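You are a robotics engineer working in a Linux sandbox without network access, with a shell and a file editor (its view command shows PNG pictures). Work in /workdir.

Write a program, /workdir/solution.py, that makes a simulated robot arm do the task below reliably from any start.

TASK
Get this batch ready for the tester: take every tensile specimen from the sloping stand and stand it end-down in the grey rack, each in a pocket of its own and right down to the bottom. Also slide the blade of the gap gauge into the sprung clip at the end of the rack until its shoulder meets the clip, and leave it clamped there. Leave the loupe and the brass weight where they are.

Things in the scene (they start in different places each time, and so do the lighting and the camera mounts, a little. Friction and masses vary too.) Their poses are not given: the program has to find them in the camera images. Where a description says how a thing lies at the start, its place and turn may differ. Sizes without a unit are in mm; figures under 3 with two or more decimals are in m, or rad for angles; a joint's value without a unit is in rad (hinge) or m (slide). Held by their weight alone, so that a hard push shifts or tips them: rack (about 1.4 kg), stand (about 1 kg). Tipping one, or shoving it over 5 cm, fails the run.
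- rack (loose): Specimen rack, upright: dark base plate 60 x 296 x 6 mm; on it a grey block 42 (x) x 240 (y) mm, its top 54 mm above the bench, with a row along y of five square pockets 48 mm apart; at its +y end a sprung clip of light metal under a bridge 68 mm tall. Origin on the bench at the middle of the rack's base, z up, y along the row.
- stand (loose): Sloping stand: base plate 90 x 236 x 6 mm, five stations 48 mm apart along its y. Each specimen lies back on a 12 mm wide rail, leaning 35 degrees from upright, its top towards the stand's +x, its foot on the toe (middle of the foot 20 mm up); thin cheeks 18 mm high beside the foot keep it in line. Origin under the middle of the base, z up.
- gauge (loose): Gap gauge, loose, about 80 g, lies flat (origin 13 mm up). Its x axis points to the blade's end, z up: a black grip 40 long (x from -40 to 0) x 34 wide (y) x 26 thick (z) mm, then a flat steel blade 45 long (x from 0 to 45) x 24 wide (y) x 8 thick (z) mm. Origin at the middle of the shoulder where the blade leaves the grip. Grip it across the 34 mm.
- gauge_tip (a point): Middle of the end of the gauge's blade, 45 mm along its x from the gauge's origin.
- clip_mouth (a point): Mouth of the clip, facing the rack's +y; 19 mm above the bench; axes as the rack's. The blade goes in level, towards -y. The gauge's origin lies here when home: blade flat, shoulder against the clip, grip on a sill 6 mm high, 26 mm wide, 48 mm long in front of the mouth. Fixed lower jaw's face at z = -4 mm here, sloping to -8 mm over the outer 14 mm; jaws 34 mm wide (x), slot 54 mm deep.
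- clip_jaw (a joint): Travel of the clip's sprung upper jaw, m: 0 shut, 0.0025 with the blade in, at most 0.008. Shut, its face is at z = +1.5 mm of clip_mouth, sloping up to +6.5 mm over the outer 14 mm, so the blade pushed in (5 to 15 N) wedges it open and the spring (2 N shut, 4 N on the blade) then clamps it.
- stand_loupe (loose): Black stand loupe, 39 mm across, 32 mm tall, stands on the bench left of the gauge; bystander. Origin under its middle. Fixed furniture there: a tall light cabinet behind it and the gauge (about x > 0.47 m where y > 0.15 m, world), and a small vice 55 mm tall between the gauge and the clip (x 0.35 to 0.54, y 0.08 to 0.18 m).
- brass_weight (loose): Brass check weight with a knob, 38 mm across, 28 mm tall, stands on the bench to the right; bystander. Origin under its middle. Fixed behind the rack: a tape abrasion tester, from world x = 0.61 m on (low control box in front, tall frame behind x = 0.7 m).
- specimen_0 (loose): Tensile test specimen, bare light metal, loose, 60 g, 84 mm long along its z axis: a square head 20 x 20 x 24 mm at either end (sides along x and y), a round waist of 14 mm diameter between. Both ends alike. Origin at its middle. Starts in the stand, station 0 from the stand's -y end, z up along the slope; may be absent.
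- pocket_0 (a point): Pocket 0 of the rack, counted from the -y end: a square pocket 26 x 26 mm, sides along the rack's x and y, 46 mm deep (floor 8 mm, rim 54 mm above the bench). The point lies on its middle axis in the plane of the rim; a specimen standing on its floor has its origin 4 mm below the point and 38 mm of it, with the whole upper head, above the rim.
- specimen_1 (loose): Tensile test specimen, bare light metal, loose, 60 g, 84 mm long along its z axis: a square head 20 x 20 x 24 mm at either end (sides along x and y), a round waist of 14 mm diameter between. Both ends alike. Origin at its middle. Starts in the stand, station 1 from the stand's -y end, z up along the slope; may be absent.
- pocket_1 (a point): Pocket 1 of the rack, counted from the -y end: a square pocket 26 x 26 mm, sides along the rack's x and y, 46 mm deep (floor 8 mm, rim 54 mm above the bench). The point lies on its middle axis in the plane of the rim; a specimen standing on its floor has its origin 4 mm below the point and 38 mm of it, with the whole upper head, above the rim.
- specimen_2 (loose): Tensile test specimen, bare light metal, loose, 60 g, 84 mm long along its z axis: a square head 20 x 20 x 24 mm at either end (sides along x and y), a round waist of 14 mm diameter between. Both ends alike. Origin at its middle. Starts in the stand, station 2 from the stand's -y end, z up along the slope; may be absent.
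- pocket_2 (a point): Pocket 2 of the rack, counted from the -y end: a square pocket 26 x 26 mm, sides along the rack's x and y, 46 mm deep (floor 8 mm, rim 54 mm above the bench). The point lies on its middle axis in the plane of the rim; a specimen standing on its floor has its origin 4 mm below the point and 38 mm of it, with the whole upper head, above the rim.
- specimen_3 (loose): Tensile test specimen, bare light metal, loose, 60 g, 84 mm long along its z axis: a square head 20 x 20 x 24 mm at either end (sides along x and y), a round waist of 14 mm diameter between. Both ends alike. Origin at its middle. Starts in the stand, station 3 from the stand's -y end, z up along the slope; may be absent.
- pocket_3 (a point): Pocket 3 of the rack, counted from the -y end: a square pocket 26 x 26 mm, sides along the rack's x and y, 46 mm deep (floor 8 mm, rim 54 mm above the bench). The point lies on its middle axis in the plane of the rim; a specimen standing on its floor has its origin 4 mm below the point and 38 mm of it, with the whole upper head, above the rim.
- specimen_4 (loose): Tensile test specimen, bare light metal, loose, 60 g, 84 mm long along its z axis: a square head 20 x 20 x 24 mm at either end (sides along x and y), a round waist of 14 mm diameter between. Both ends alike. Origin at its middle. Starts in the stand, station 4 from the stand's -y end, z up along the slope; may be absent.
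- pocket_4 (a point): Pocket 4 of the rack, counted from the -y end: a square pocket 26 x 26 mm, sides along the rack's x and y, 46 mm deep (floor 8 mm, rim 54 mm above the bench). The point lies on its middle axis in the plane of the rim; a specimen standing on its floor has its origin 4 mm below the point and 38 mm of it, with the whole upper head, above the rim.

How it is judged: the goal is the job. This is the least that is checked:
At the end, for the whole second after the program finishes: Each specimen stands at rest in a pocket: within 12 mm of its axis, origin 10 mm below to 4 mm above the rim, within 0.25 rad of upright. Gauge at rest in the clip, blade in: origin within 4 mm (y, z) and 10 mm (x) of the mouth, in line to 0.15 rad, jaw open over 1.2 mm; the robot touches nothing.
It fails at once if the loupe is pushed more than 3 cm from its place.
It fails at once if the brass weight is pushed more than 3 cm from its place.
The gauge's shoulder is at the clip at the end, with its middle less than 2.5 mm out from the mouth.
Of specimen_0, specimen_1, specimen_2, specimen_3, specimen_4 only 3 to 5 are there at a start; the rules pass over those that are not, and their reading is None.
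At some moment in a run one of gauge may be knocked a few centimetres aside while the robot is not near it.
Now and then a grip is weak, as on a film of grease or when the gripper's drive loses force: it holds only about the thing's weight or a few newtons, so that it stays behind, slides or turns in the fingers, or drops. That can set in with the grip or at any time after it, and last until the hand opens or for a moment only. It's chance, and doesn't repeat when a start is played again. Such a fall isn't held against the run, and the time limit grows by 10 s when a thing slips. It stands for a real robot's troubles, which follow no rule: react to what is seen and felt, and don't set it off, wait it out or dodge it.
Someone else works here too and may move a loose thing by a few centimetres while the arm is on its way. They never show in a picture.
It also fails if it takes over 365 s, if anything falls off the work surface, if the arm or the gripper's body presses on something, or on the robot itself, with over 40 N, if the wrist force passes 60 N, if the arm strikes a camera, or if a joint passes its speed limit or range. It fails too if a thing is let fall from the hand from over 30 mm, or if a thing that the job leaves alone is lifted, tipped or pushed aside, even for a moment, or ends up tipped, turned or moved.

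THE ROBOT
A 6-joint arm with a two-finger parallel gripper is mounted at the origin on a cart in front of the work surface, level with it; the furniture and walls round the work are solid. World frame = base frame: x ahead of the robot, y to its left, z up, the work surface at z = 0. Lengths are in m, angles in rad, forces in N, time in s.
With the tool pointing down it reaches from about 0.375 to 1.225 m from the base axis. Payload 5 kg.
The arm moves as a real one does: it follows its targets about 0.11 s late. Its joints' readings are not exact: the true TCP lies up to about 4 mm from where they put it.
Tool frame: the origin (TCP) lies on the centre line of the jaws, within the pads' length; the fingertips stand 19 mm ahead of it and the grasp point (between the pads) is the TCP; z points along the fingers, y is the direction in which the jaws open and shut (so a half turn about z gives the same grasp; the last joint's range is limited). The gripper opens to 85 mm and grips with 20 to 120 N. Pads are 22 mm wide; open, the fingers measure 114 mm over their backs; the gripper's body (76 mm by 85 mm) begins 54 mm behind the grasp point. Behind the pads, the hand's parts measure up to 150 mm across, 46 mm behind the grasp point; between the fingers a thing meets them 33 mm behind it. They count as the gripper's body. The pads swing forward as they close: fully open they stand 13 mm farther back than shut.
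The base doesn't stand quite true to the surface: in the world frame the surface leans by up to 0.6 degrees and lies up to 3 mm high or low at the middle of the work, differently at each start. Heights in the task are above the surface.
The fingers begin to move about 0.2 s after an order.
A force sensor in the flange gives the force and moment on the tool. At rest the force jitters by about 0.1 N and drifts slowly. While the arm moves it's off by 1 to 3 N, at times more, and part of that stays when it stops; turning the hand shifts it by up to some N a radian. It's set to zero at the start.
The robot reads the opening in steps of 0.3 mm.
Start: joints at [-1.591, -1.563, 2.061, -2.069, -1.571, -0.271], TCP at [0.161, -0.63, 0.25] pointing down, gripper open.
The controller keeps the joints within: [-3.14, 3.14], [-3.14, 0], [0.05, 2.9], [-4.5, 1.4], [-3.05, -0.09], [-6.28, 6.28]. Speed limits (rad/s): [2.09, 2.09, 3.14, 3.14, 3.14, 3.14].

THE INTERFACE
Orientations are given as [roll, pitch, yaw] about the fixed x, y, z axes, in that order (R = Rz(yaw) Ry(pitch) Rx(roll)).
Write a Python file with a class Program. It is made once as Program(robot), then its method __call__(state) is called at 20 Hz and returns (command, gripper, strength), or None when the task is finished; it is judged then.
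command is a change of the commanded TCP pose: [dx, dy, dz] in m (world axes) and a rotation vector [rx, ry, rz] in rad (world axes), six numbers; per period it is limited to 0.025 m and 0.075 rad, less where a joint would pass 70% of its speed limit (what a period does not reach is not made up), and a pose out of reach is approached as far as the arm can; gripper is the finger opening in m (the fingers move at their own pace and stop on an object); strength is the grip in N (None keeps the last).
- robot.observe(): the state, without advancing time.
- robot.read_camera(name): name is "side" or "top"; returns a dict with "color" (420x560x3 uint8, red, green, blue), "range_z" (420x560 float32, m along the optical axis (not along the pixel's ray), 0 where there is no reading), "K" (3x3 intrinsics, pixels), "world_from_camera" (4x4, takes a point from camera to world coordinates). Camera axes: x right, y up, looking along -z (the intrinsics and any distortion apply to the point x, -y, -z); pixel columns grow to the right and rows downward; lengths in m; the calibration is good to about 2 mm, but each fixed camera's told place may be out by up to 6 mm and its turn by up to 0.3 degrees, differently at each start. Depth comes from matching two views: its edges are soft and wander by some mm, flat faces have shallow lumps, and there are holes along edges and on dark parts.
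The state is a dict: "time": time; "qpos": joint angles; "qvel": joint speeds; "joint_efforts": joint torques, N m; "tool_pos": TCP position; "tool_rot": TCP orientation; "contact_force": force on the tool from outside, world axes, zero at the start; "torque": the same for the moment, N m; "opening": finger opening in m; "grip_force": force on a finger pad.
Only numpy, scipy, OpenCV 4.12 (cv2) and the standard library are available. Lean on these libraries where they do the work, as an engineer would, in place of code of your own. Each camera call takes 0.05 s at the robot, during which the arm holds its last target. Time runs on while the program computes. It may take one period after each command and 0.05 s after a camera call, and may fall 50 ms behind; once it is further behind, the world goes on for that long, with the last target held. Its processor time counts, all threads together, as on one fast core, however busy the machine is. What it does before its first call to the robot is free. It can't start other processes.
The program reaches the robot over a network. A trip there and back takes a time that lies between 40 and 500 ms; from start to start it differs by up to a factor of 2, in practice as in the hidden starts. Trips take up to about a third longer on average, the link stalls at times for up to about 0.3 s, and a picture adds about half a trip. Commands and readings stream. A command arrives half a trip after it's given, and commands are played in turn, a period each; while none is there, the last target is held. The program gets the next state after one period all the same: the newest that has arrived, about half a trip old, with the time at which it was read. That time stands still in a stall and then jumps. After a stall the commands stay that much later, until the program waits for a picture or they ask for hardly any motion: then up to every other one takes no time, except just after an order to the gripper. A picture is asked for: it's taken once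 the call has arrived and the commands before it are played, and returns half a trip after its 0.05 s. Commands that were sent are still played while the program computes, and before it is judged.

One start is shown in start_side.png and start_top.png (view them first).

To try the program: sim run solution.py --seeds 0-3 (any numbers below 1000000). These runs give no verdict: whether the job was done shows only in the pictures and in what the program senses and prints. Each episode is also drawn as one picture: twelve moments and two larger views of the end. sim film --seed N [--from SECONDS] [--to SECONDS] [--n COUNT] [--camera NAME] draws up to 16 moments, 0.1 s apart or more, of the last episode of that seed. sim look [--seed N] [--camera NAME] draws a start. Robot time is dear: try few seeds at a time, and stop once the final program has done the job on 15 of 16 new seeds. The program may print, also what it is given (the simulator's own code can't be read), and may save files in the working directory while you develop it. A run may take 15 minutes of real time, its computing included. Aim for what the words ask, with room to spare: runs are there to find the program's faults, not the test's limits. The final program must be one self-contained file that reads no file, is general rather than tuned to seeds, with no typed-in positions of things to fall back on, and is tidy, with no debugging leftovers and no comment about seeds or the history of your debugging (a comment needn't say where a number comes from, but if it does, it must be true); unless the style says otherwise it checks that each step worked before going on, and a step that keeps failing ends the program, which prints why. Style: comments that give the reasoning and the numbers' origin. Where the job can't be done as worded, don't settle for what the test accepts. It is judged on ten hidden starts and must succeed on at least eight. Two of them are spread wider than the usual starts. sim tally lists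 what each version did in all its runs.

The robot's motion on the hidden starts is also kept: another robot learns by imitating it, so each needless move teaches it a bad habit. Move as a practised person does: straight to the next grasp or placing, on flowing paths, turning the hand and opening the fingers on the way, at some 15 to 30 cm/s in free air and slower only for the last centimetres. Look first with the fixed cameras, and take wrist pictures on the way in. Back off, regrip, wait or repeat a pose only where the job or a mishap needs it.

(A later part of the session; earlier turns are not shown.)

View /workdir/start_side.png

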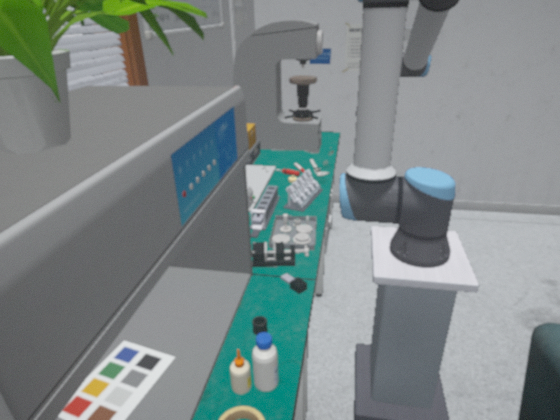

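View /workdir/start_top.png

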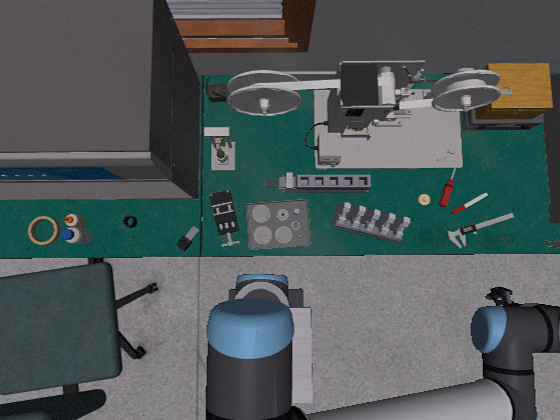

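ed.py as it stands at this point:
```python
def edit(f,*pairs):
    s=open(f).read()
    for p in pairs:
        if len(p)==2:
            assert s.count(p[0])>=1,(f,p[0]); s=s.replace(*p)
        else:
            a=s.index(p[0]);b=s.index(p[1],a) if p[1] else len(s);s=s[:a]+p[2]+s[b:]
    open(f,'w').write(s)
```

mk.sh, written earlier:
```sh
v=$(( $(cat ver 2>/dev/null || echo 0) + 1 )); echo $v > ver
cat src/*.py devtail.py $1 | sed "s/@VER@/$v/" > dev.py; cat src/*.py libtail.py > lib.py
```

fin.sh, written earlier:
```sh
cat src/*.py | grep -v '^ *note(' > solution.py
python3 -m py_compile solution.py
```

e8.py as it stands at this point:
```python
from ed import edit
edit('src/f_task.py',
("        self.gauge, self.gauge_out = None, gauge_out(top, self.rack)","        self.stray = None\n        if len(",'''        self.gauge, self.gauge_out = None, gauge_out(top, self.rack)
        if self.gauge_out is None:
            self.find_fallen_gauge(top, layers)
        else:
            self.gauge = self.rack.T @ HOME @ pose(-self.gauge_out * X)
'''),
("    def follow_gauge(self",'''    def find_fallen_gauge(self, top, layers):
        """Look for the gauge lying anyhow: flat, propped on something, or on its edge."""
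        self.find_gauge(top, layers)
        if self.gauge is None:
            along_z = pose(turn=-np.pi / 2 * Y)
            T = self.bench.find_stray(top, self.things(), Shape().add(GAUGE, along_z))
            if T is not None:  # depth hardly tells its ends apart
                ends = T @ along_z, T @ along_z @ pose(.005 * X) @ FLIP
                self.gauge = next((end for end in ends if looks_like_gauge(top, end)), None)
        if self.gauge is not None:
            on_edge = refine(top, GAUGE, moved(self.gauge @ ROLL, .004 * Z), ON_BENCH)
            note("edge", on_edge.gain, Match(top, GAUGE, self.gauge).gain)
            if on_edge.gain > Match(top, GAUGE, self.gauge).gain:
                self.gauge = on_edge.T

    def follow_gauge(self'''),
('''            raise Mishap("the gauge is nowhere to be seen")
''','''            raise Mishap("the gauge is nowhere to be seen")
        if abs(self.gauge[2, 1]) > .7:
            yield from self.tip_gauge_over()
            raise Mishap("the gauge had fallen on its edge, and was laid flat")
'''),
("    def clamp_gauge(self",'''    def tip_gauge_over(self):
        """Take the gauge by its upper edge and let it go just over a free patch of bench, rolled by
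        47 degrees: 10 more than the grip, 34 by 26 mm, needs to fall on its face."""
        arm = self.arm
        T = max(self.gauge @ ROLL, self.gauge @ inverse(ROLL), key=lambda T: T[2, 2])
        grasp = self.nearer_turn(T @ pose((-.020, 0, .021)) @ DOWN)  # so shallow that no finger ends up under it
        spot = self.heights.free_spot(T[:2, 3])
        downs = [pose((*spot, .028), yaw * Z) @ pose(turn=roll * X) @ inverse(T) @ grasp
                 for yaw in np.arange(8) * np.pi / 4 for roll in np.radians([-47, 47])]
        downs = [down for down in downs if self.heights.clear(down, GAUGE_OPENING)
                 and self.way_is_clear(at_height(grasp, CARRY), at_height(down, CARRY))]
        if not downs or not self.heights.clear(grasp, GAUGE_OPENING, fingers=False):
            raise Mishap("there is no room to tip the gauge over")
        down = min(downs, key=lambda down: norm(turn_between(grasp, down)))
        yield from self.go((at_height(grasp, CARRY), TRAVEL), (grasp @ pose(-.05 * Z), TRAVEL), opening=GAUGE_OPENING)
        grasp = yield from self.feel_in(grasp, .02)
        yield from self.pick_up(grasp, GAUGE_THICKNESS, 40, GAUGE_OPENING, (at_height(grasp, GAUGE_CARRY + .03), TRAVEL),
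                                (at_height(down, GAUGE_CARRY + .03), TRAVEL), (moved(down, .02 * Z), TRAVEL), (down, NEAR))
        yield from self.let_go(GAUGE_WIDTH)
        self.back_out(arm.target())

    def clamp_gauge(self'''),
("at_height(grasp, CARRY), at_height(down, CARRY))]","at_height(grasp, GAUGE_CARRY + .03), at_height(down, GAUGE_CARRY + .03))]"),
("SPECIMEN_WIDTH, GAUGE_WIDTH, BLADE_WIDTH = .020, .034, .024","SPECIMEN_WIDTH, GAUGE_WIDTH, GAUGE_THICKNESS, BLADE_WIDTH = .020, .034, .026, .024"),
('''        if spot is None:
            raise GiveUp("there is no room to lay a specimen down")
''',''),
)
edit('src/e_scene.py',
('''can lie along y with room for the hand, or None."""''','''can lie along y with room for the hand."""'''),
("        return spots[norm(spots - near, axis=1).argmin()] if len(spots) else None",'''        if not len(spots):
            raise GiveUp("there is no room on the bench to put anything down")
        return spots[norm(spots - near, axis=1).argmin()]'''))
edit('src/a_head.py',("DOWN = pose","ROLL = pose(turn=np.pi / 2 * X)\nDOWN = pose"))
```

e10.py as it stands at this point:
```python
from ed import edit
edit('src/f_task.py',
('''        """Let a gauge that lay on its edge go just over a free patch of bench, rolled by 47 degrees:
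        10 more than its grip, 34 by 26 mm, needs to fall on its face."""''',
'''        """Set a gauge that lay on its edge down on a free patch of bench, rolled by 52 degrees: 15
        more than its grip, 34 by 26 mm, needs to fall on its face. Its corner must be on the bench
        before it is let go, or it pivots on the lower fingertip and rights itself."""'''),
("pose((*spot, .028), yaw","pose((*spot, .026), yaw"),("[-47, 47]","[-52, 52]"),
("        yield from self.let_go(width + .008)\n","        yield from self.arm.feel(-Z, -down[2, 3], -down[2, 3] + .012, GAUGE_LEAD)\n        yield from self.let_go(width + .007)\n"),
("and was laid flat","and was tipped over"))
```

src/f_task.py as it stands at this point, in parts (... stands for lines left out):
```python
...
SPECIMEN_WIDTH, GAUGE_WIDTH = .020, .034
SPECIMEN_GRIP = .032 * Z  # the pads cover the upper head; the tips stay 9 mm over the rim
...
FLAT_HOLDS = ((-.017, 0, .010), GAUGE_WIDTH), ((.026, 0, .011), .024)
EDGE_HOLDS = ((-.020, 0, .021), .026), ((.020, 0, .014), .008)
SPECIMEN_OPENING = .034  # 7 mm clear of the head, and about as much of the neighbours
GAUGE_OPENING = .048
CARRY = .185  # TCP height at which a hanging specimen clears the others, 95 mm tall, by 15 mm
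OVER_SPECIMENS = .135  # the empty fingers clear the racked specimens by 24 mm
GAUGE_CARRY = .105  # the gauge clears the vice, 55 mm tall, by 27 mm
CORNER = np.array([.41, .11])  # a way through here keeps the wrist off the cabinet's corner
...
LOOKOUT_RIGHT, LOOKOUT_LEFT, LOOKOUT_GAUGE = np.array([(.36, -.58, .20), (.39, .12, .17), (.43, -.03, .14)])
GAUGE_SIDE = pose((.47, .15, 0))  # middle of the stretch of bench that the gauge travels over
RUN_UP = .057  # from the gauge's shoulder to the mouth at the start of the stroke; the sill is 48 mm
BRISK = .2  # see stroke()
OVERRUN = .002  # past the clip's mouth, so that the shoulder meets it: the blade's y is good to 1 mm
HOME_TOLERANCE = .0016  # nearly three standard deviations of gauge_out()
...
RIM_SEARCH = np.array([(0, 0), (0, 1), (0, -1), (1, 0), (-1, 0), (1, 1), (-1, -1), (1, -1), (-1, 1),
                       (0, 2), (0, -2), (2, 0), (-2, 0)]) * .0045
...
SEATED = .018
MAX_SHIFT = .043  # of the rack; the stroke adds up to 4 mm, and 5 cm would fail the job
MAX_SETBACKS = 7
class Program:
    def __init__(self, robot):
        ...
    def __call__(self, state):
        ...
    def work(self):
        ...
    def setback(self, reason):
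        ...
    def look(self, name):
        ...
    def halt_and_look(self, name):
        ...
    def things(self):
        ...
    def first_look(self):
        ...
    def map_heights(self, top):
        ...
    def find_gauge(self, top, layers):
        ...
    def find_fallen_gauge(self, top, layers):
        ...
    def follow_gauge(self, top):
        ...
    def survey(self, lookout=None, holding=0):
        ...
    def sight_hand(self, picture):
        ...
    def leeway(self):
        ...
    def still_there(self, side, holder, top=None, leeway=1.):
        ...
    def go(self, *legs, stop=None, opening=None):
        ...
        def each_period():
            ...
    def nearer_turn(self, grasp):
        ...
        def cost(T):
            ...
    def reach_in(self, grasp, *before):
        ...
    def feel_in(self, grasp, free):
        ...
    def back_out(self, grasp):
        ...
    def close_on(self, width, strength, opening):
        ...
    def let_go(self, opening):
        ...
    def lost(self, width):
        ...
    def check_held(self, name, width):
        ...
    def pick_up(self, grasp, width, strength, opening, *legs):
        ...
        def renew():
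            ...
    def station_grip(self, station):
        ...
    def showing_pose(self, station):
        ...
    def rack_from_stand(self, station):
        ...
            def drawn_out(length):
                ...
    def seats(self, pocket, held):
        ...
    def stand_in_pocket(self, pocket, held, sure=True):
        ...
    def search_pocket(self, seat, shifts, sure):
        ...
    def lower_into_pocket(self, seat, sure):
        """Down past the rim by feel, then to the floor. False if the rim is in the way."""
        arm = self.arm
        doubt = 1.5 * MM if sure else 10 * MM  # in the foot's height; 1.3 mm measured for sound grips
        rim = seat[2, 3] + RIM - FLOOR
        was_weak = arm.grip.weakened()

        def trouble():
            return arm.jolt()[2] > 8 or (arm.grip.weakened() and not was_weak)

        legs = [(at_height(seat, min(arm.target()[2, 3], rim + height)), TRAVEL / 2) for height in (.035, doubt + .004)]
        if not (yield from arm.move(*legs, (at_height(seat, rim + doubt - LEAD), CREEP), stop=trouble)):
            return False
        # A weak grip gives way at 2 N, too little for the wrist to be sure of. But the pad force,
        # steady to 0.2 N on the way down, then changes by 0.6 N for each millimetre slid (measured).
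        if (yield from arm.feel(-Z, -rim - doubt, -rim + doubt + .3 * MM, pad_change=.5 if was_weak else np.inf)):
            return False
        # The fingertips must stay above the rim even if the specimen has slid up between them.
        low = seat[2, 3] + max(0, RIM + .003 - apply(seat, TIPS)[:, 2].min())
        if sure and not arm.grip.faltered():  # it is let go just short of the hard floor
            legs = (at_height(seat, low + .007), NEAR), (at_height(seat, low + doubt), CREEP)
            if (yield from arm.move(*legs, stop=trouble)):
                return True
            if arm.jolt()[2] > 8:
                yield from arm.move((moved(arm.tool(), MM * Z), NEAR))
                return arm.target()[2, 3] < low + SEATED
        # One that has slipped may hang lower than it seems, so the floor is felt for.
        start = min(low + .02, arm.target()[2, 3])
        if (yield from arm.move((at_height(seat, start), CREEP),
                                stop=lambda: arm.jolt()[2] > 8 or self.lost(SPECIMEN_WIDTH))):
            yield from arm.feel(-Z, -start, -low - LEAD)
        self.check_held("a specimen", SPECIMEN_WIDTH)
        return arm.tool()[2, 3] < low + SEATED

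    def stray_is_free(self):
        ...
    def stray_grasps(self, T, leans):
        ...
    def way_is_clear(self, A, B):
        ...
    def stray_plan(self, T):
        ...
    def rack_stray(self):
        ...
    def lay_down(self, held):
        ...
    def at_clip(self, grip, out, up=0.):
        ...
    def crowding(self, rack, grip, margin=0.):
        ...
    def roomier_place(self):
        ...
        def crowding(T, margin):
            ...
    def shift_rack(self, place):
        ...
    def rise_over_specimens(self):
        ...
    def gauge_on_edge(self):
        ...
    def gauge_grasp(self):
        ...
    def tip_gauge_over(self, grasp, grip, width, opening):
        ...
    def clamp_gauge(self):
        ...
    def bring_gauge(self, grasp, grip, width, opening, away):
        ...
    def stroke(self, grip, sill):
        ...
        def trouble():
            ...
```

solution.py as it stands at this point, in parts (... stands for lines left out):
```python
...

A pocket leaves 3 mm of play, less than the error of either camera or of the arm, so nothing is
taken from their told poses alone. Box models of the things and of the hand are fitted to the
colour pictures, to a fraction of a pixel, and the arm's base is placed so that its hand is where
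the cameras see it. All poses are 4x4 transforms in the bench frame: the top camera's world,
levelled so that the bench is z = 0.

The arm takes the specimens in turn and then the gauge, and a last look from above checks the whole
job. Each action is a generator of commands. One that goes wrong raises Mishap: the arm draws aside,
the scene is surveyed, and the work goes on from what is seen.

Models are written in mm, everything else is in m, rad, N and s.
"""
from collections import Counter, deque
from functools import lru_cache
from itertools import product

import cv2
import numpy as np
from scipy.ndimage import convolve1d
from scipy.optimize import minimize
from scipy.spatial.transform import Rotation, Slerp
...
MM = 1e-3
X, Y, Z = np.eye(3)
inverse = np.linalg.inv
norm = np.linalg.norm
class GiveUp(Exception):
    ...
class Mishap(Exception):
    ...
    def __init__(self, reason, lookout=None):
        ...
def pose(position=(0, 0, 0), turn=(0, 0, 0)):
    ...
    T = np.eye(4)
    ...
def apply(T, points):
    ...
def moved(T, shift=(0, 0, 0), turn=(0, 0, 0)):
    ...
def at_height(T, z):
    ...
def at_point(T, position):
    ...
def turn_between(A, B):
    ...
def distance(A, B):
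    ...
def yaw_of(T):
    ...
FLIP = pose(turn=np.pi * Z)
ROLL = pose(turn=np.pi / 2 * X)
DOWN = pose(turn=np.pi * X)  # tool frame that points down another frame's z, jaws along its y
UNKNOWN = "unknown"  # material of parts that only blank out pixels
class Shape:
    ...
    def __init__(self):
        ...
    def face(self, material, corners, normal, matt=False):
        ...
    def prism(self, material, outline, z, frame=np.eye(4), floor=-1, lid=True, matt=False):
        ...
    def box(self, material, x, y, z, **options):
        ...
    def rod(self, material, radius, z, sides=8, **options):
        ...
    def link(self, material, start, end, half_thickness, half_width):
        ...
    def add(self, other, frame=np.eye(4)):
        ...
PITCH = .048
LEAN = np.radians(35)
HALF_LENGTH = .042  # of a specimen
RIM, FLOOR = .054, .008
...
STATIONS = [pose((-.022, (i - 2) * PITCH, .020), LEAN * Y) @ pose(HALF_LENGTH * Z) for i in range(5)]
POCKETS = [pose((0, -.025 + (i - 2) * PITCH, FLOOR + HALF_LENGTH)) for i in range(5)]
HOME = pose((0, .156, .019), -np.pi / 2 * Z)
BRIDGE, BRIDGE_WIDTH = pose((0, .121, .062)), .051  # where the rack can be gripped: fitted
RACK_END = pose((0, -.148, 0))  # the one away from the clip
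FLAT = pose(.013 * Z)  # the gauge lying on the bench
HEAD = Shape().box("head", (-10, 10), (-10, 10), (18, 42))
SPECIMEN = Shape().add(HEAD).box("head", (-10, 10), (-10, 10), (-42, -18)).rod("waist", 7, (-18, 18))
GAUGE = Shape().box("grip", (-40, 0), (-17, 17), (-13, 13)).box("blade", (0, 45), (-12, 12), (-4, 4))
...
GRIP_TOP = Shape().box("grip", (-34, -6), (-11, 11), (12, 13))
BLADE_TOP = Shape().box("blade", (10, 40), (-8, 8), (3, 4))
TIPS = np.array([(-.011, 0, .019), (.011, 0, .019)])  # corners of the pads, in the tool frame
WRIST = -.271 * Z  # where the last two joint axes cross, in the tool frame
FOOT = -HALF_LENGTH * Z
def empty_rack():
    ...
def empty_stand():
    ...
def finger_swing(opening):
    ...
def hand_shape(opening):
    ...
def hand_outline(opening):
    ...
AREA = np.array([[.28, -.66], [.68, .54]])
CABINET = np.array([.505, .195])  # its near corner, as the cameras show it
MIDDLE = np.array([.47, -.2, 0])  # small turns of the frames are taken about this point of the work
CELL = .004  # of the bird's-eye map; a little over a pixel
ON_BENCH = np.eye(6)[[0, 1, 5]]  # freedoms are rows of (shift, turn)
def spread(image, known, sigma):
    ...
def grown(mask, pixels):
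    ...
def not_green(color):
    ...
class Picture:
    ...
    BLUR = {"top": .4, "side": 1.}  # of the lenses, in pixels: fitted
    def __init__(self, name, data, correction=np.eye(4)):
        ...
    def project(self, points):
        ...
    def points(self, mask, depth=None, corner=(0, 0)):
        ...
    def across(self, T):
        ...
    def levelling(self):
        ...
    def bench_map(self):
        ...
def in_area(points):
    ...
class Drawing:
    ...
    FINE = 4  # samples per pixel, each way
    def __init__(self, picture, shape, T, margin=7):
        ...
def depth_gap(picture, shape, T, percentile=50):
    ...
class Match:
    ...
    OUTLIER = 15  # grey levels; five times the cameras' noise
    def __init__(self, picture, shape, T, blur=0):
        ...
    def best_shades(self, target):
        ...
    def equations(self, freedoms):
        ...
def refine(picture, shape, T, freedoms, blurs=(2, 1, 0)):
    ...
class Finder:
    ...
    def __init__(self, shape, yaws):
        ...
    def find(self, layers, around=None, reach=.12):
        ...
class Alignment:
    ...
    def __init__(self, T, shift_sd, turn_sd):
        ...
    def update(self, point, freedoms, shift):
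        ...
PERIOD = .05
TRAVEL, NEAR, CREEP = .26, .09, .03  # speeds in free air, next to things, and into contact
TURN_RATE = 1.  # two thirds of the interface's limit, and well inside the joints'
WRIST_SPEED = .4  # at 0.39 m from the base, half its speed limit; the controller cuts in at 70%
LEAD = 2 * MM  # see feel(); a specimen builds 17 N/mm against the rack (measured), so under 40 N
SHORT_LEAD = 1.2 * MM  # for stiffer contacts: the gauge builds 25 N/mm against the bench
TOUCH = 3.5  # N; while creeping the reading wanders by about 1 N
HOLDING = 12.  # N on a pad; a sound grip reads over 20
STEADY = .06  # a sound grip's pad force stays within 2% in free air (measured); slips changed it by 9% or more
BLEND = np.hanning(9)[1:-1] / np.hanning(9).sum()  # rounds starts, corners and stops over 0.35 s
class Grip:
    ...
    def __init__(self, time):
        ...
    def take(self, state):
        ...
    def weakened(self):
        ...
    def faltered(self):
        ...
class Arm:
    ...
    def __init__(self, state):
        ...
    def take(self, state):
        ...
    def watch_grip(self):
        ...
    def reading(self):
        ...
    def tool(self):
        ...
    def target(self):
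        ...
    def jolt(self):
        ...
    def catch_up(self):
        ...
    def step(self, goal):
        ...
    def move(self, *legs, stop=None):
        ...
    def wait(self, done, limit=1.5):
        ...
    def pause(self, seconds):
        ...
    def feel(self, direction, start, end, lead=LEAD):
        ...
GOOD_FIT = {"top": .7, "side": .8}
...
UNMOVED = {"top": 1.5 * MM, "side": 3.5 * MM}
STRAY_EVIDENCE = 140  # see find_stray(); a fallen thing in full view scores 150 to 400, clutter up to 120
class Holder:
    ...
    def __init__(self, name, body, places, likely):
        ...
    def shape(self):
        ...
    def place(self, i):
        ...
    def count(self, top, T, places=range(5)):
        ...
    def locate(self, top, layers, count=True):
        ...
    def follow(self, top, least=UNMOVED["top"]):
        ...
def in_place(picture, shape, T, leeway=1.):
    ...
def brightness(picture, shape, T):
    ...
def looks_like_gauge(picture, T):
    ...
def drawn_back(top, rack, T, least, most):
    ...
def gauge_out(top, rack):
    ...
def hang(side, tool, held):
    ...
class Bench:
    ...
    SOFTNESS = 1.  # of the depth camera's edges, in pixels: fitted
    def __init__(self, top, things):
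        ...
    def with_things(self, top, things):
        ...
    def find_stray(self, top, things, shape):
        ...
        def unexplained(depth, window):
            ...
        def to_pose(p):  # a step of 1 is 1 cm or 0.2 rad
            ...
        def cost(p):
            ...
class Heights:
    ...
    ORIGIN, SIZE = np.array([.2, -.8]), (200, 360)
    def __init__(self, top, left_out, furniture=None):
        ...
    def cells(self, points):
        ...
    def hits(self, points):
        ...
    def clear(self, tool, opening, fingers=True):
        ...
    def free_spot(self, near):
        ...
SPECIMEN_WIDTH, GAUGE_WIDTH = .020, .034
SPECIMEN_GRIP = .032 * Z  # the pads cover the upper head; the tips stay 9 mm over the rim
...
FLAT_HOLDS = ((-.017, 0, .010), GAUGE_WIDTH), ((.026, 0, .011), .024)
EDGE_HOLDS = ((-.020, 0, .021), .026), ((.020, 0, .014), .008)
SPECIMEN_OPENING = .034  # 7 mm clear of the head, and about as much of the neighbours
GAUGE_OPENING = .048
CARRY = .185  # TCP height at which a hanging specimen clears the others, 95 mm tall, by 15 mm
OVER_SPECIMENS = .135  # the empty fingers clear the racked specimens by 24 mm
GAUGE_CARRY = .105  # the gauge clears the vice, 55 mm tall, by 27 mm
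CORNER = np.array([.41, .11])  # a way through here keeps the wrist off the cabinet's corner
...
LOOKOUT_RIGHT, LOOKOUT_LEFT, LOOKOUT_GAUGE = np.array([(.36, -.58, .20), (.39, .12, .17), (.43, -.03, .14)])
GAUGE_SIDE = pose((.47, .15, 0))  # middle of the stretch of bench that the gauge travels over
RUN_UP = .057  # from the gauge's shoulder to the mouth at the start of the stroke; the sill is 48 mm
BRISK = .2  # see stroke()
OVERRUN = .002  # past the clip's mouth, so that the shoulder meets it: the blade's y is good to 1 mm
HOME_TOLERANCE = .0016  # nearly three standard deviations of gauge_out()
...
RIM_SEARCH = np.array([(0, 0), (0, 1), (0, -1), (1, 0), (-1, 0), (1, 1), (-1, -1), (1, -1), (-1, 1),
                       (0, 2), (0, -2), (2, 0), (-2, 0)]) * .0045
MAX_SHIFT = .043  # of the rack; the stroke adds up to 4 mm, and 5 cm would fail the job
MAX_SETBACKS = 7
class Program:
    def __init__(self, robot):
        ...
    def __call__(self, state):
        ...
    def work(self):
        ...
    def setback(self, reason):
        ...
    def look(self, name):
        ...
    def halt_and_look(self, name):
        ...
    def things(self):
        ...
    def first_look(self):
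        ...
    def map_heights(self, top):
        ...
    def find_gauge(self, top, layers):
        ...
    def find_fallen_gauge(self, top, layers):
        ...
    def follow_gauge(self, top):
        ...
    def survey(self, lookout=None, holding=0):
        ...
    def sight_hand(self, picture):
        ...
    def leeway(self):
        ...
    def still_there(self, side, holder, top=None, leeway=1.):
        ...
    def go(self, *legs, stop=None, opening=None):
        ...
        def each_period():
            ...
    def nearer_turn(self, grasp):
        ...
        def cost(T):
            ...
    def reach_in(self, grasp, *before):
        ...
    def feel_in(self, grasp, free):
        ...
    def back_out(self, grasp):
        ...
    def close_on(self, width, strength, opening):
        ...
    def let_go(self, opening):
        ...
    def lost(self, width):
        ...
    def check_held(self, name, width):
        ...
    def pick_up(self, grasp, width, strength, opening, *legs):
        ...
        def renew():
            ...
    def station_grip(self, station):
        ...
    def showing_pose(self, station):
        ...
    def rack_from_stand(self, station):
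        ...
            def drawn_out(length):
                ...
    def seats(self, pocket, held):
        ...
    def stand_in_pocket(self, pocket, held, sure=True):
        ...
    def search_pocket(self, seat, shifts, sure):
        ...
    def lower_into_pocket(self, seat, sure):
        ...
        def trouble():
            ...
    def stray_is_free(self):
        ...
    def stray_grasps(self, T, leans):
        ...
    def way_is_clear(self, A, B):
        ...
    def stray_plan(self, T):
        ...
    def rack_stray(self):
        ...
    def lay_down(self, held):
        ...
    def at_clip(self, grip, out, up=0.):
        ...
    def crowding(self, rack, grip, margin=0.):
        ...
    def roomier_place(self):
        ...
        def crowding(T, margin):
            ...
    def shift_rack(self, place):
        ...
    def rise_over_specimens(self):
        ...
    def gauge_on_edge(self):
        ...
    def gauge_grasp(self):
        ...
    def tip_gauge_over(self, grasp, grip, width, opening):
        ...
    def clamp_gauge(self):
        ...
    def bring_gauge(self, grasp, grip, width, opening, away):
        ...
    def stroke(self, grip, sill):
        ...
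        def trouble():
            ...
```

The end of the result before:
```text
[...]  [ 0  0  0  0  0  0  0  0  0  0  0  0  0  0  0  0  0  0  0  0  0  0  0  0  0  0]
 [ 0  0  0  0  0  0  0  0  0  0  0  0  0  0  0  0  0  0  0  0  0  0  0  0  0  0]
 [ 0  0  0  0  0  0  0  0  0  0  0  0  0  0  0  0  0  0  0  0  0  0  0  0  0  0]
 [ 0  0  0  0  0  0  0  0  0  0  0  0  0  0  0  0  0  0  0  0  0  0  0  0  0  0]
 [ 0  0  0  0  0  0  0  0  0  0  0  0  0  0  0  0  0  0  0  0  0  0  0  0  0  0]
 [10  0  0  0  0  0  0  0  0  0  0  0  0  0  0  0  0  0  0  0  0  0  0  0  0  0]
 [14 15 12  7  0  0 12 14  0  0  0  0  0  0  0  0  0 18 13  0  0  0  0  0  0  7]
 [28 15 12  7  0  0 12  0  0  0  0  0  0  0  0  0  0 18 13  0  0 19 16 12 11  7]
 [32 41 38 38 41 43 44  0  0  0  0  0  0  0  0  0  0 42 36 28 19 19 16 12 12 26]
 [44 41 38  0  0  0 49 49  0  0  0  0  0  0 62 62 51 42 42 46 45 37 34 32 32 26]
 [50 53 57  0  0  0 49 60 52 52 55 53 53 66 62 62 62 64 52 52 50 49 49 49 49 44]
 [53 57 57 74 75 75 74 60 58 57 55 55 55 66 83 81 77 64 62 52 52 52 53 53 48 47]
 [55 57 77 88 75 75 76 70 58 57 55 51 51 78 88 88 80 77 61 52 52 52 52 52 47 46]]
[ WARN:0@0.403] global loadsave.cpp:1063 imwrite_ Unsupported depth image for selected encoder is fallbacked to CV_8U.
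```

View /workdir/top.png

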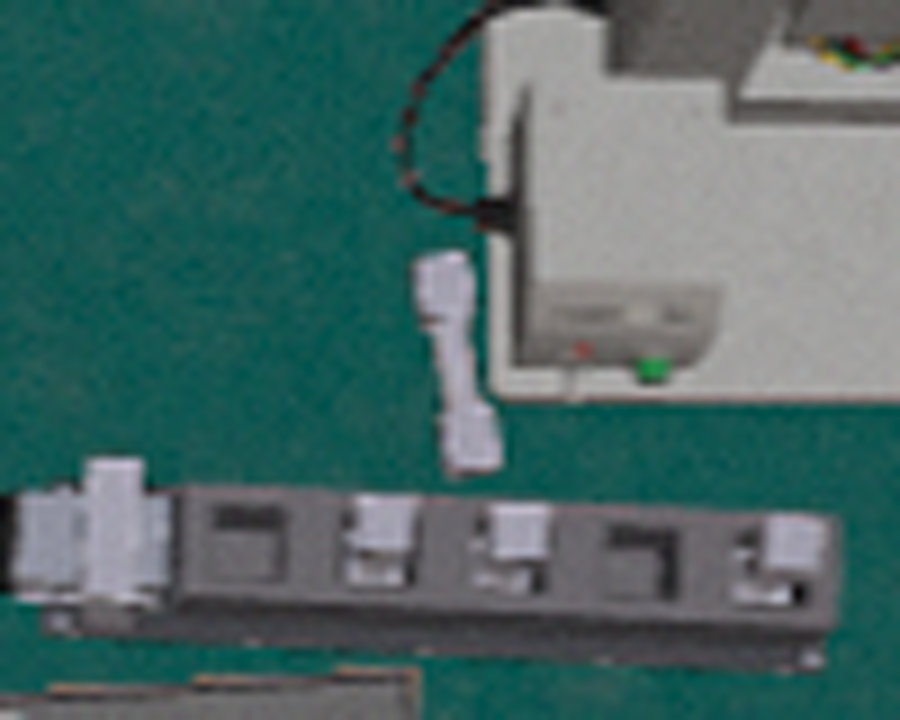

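```bash
cd /workdir && export OMP_NUM_THREADS=1 && cat > e20.py <<'E'
from ed import edit
edit('src/a_head.py',
("""The arm takes the specimens in turn and then the gauge, and a last look from above checks the whole
job. Each action""","""Models are written""","""The arm takes the specimens in turn and then the gauge, and a last look from above checks the whole
job. If furniture leaves the hand no room in front of the clip, the rack is first slid a little.
Each action is a generator of commands. One that goes wrong raises Mishap: the arm draws aside, the
scene is surveyed, and the work goes on from what is seen.

"""))
edit('src/f_task.py',("changes by 0.6 N for each millimetre slid","changes by about 0.6 N a millimetre slid"))
E
python3 e20.py; sh fin.sh; sh mk.sh; awk 'length>120' solution.py; python3 -m pyflakes solution.py 2>&1 | head; python3 - <<'E'
import re,ast
s=open('/workdir/solution.py').read()
t=ast.parse(s);names=set()
for n in ast.walk(t):
    if isinstance(n,(ast.FunctionDef,ast.ClassDef)): names.add(n.name)
    if isinstance(n,ast.Name) and isinstance(n.ctx,ast.Store): names.add(n.id)
    if isinstance(n,ast.Attribute) and isinstance(n.ctx,ast.Store): names.add(n.attr)
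    if isinstance(n,ast.alias): names.add(n.asname or n.name)
    if isinstance(n,ast.arg): names.add(n.arg)
print([n for n in names if len(re.findall(r'\b'+n+r'\b',s))<2])
E
grep -n -i "seed\|note(" solution.py; sed -n '/def search_pocket/,/def stray_is_free/p' solution.py; sim run solution.py --seeds 400-403 2>&1 | cut -c1-220
```

```text
['__call__', 'Program']
    def search_pocket(self, seat, shifts, sure):
        """Lower the specimen to its seat, using up `shifts` for as long as it meets the rim.
        False when it is time for a fresh look from higher up."""
        arm = self.arm
        for _ in range(min(7, len(shifts))):
            # The side camera is blind to y, so that is tried first, but a slip is across the row.
            step = shifts.popleft()
            shift = self.rim_shift + (step if sure else step[::-1])
            was_weak = arm.grip.weakened()
            if (yield from self.lower_into_pocket(moved(seat, self.rack.T[:3, :2] @ shift), sure)):
                self.rim_shift = shift if sure else self.rim_shift
                return True
            print(f"At {arm.state['time']:.0f} s: the specimen did not go in")
            if arm.grip.weakened() and not was_weak:
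                shifts.appendleft(step)  # cut short by a slip, so this try says nothing
                break
            if arm.tool()[2, 3] < seat[2, 3] + RIM - FLOOR - .01:  # it has been pushed far up between the fingers
                break
            yield from arm.move((moved(arm.target(), .005 * Z), NEAR))
            shift = self.rack.follow((yield from self.halt_and_look("top")), .003)
            if not arm.grip.weakened():
                arm.watch_grip()  # afresh, as the knock on the rim has changed the pad force
            if shift or self.lost(SPECIMEN_WIDTH):  # the miss says nothing of where the pocket is
                shifts.clear()
                shifts.extend(RIM_SEARCH)
                break
        return False

    def lower_into_pocket(self, seat, sure):
        """Down past the rim by feel, then to the floor. False if the rim is in the way."""
        arm = self.arm
        doubt = 1.5 * MM if sure else 10 * MM  # in the foot's height; 1.3 mm measured for sound grips
        rim = seat[2, 3] + RIM - FLOOR
        was_weak = arm.grip.weakened()

        def trouble():
            return arm.jolt()[2] > 8 or (arm.grip.weakened() and not was_weak)

        legs = [(at_height(seat, min(arm.target()[2, 3], rim + height)), TRAVEL / 2) for height in (.035, doubt + .004)]
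        if not (yield from arm.move(*legs, (at_height(seat, rim + doubt - LEAD), CREEP), stop=trouble)):
            return False
        # A weak grip gives way at 2 N, too little for the wrist to be sure of. But the pad force,
        # steady to 0.2 N on the way down, then changes by about 0.6 N a millimetre slid (measured).
        if (yield from arm.feel(-Z, -rim - doubt, -rim + doubt + .3 * MM, pad_change=.5 if was_weak else np.inf)):
            return False
        # The fingertips must stay above the rim even if the specimen has slid up between them.
        low = seat[2, 3] + max(0, RIM + .003 - apply(seat, TIPS)[:, 2].min())
        if sure and not arm.grip.faltered():  # it is let go just short of the hard floor
            legs = (at_height(seat, low + .007), NEAR), (at_height(seat, low + doubt), CREEP)
            if (yield from arm.move(*legs, stop=trouble)):
                return True
            if arm.jolt()[2] > 8:
                yield from arm.move((moved(arm.tool(), MM * Z), NEAR))
                return arm.target()[2, 3] < low + SEATED
        # One that has slipped may hang lower than it seems, so the floor is felt for.
        start = min(low + .02, arm.target()[2, 3])
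        if (yield from arm.move((at_height(seat, start), CREEP),
                                stop=lambda: arm.jolt()[2] > 8 or self.lost(SPECIMEN_WIDTH))):
            yield from arm.feel(-Z, -start, -low - LEAD)
        self.check_held("a specimen", SPECIMEN_WIDTH)
        return arm.tool()[2, 3] < low + SEATED

    def stray_is_free(self):
seed 400: ran (49.0 s, 1.44 s of it while the program computed)
  peaks (forces smoothed over 0.04 s; joint_speed as a share of its limit): {'wrist_N': 22.54, 'joint_speed': 0.31}; upsets: ['gauge knocked at 27.5 s']
  printed:
    At 30 s: the gauge has been moved
    At 37 s: weak grip, gripping again
    Done: 3 specimens in the rack, the gauge in the clip.
seed 401: ran (96.22 s, 2.13 s of it while the program computed)
  peaks (forces smoothed over 0.04 s; joint_speed as a share of its limit): {'wrist_N': 21.03, 'joint_speed': 0.3}; upsets: ['rack was moved 19 mm at 9.3 s']
  printed:
    At 10 s: the specimen did not go in
    At 30 s: the specimen's foot is 16 mm off in the hand
    At 35 s: the specimen did not go in
    At 64 s: the specimen did not go in
    At 68 s: the specimen did not go in
    Done: 5 specimens in the rack, the gauge in the clip.
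seed 402: ran (72.58 s, 1.79 s of it while the program computed)
  peaks (forces smoothed over 0.04 s; joint_speed as a share of its limit): {'wrist_N': 26.66, 'joint_speed': 0.31}; upsets: ['rack was moved 20 mm at 2.7 s']
  printed:
    At 64 s: the gauge is not home in the clip
    Done: 5 specimens in the rack, the gauge in the clip.
seed 403: ran (53.04 s, 1.47 s of it while the program computed)
  peaks (forces smoothed over 0.04 s; joint_speed as a share of its limit): {'wrist_N': 17.38, 'joint_speed': 0.3}; upsets: ['rack was moved 28 mm at 3.6 s', 'gauge knocked at 20.6 s']
  printed:
    Done: 4 specimens in the rack, the gauge in the clip.
seed 400 drawn, picture: /workdir/pics/film_86_400.png
seed 401 drawn, picture: /workdir/pics/film_86_401.png
seed 402 drawn, picture: /workdir/pics/film_86_402.png
seed 403 drawn, picture: /workdir/pics/film_86_403.png
4 run
```

```bash
cd /workdir && export OMP_NUM_THREADS=1 && sim run solution.py --seeds 404-407 2>&1 | cut -c1-220
```

View /workdir/pics/film_86_401.png

```text
seed 404: ran (62.44 s, 1.77 s of it while the program computed)
  peaks (forces smoothed over 0.04 s; joint_speed as a share of its limit): {'wrist_N': 19.74, 'joint_speed': 0.31}; upsets: ['rack was moved 27 mm at 7.4 s', 'gauge knocked at 39.5 s']
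  printed:
    Stopped: cannot find the rack any more
seed 405: ran (43.34 s, 1.09 s of it while the program computed)
  peaks (forces smoothed over 0.04 s; joint_speed as a share of its limit): {'wrist_N': 26.89, 'joint_speed': 0.3}; upsets: ['gauge knocked at 40.8 s']
  printed:
    Done: 3 specimens in the rack, the gauge in the clip.
seed 406: ran (69.53 s, 1.69 s of it while the program computed)
  peaks (forces smoothed over 0.04 s; joint_speed as a share of its limit): {'wrist_N': 23.99, 'joint_speed': 0.3}; upsets: ['gauge knocked at 26.9 s']
  printed:
    At 61 s: the gauge is not home in the clip
    Done: 5 specimens in the rack, the gauge in the clip.
seed 407: ran (59.32 s, 1.5 s of it while the program computed)
  peaks (forces smoothed over 0.04 s; joint_speed as a share of its limit): {'wrist_N': 25.39, 'joint_speed': 0.29}; upsets: ['gauge knocked at 25.9 s']
  printed:
    At 47 s: weak grip, gripping again
    Done: 5 specimens in the rack, the gauge in the clip.
seed 404 drawn, picture: /workdir/pics/film_90_404.png
seed 405 drawn, picture: /workdir/pics/film_90_405.png
seed 406 drawn, picture: /workdir/pics/film_90_406.png
seed 407 drawn, picture: /workdir/pics/film_90_407.png
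4 run
```

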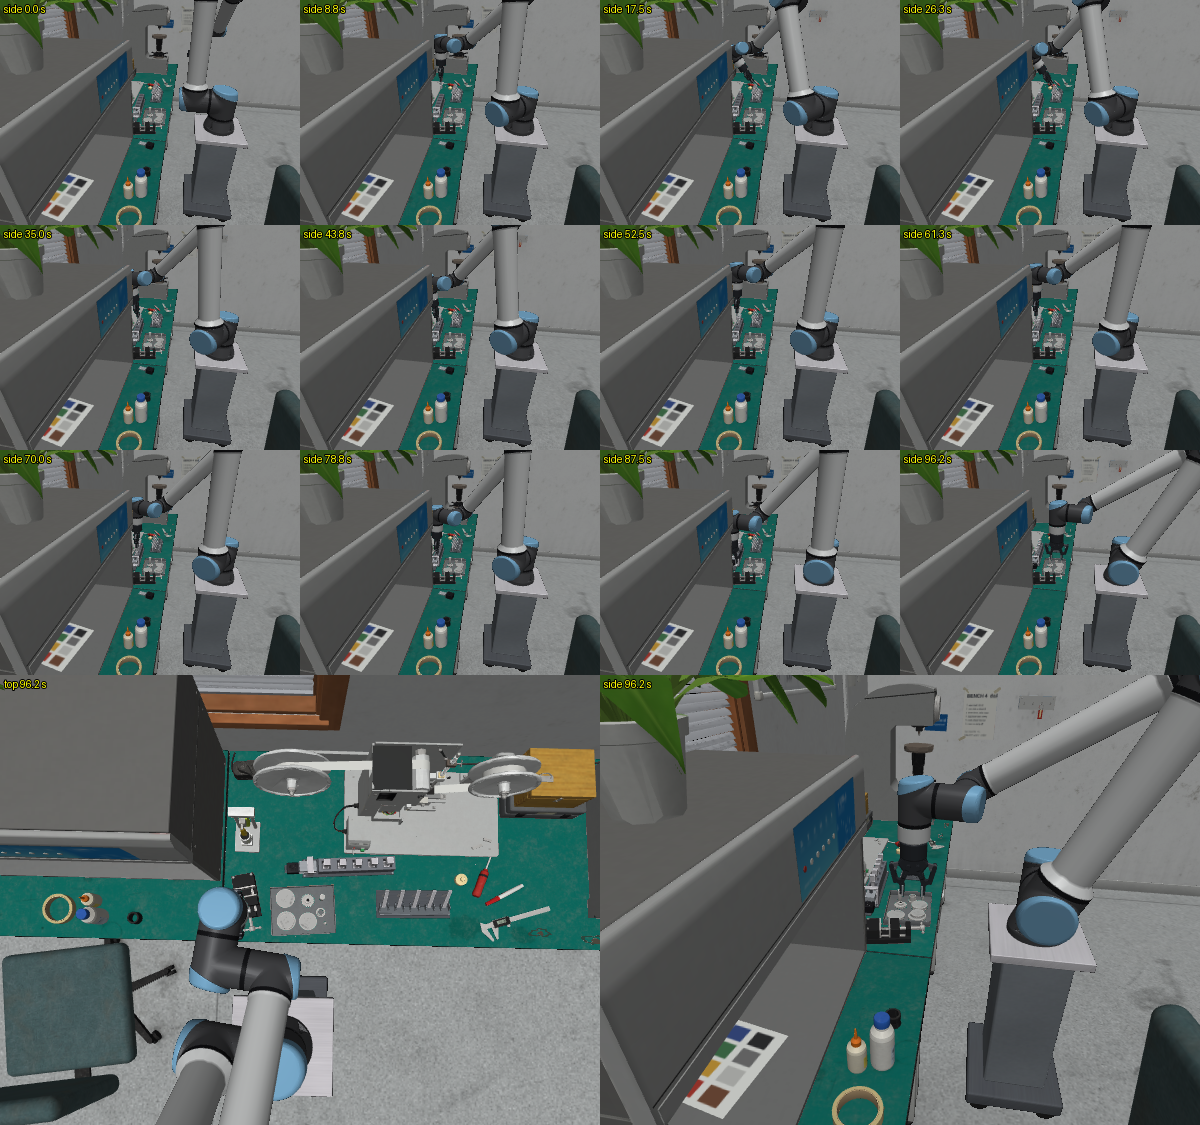

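View /workdir/pics/film_90_404.png

View /workdir/pics/film_90_405.png

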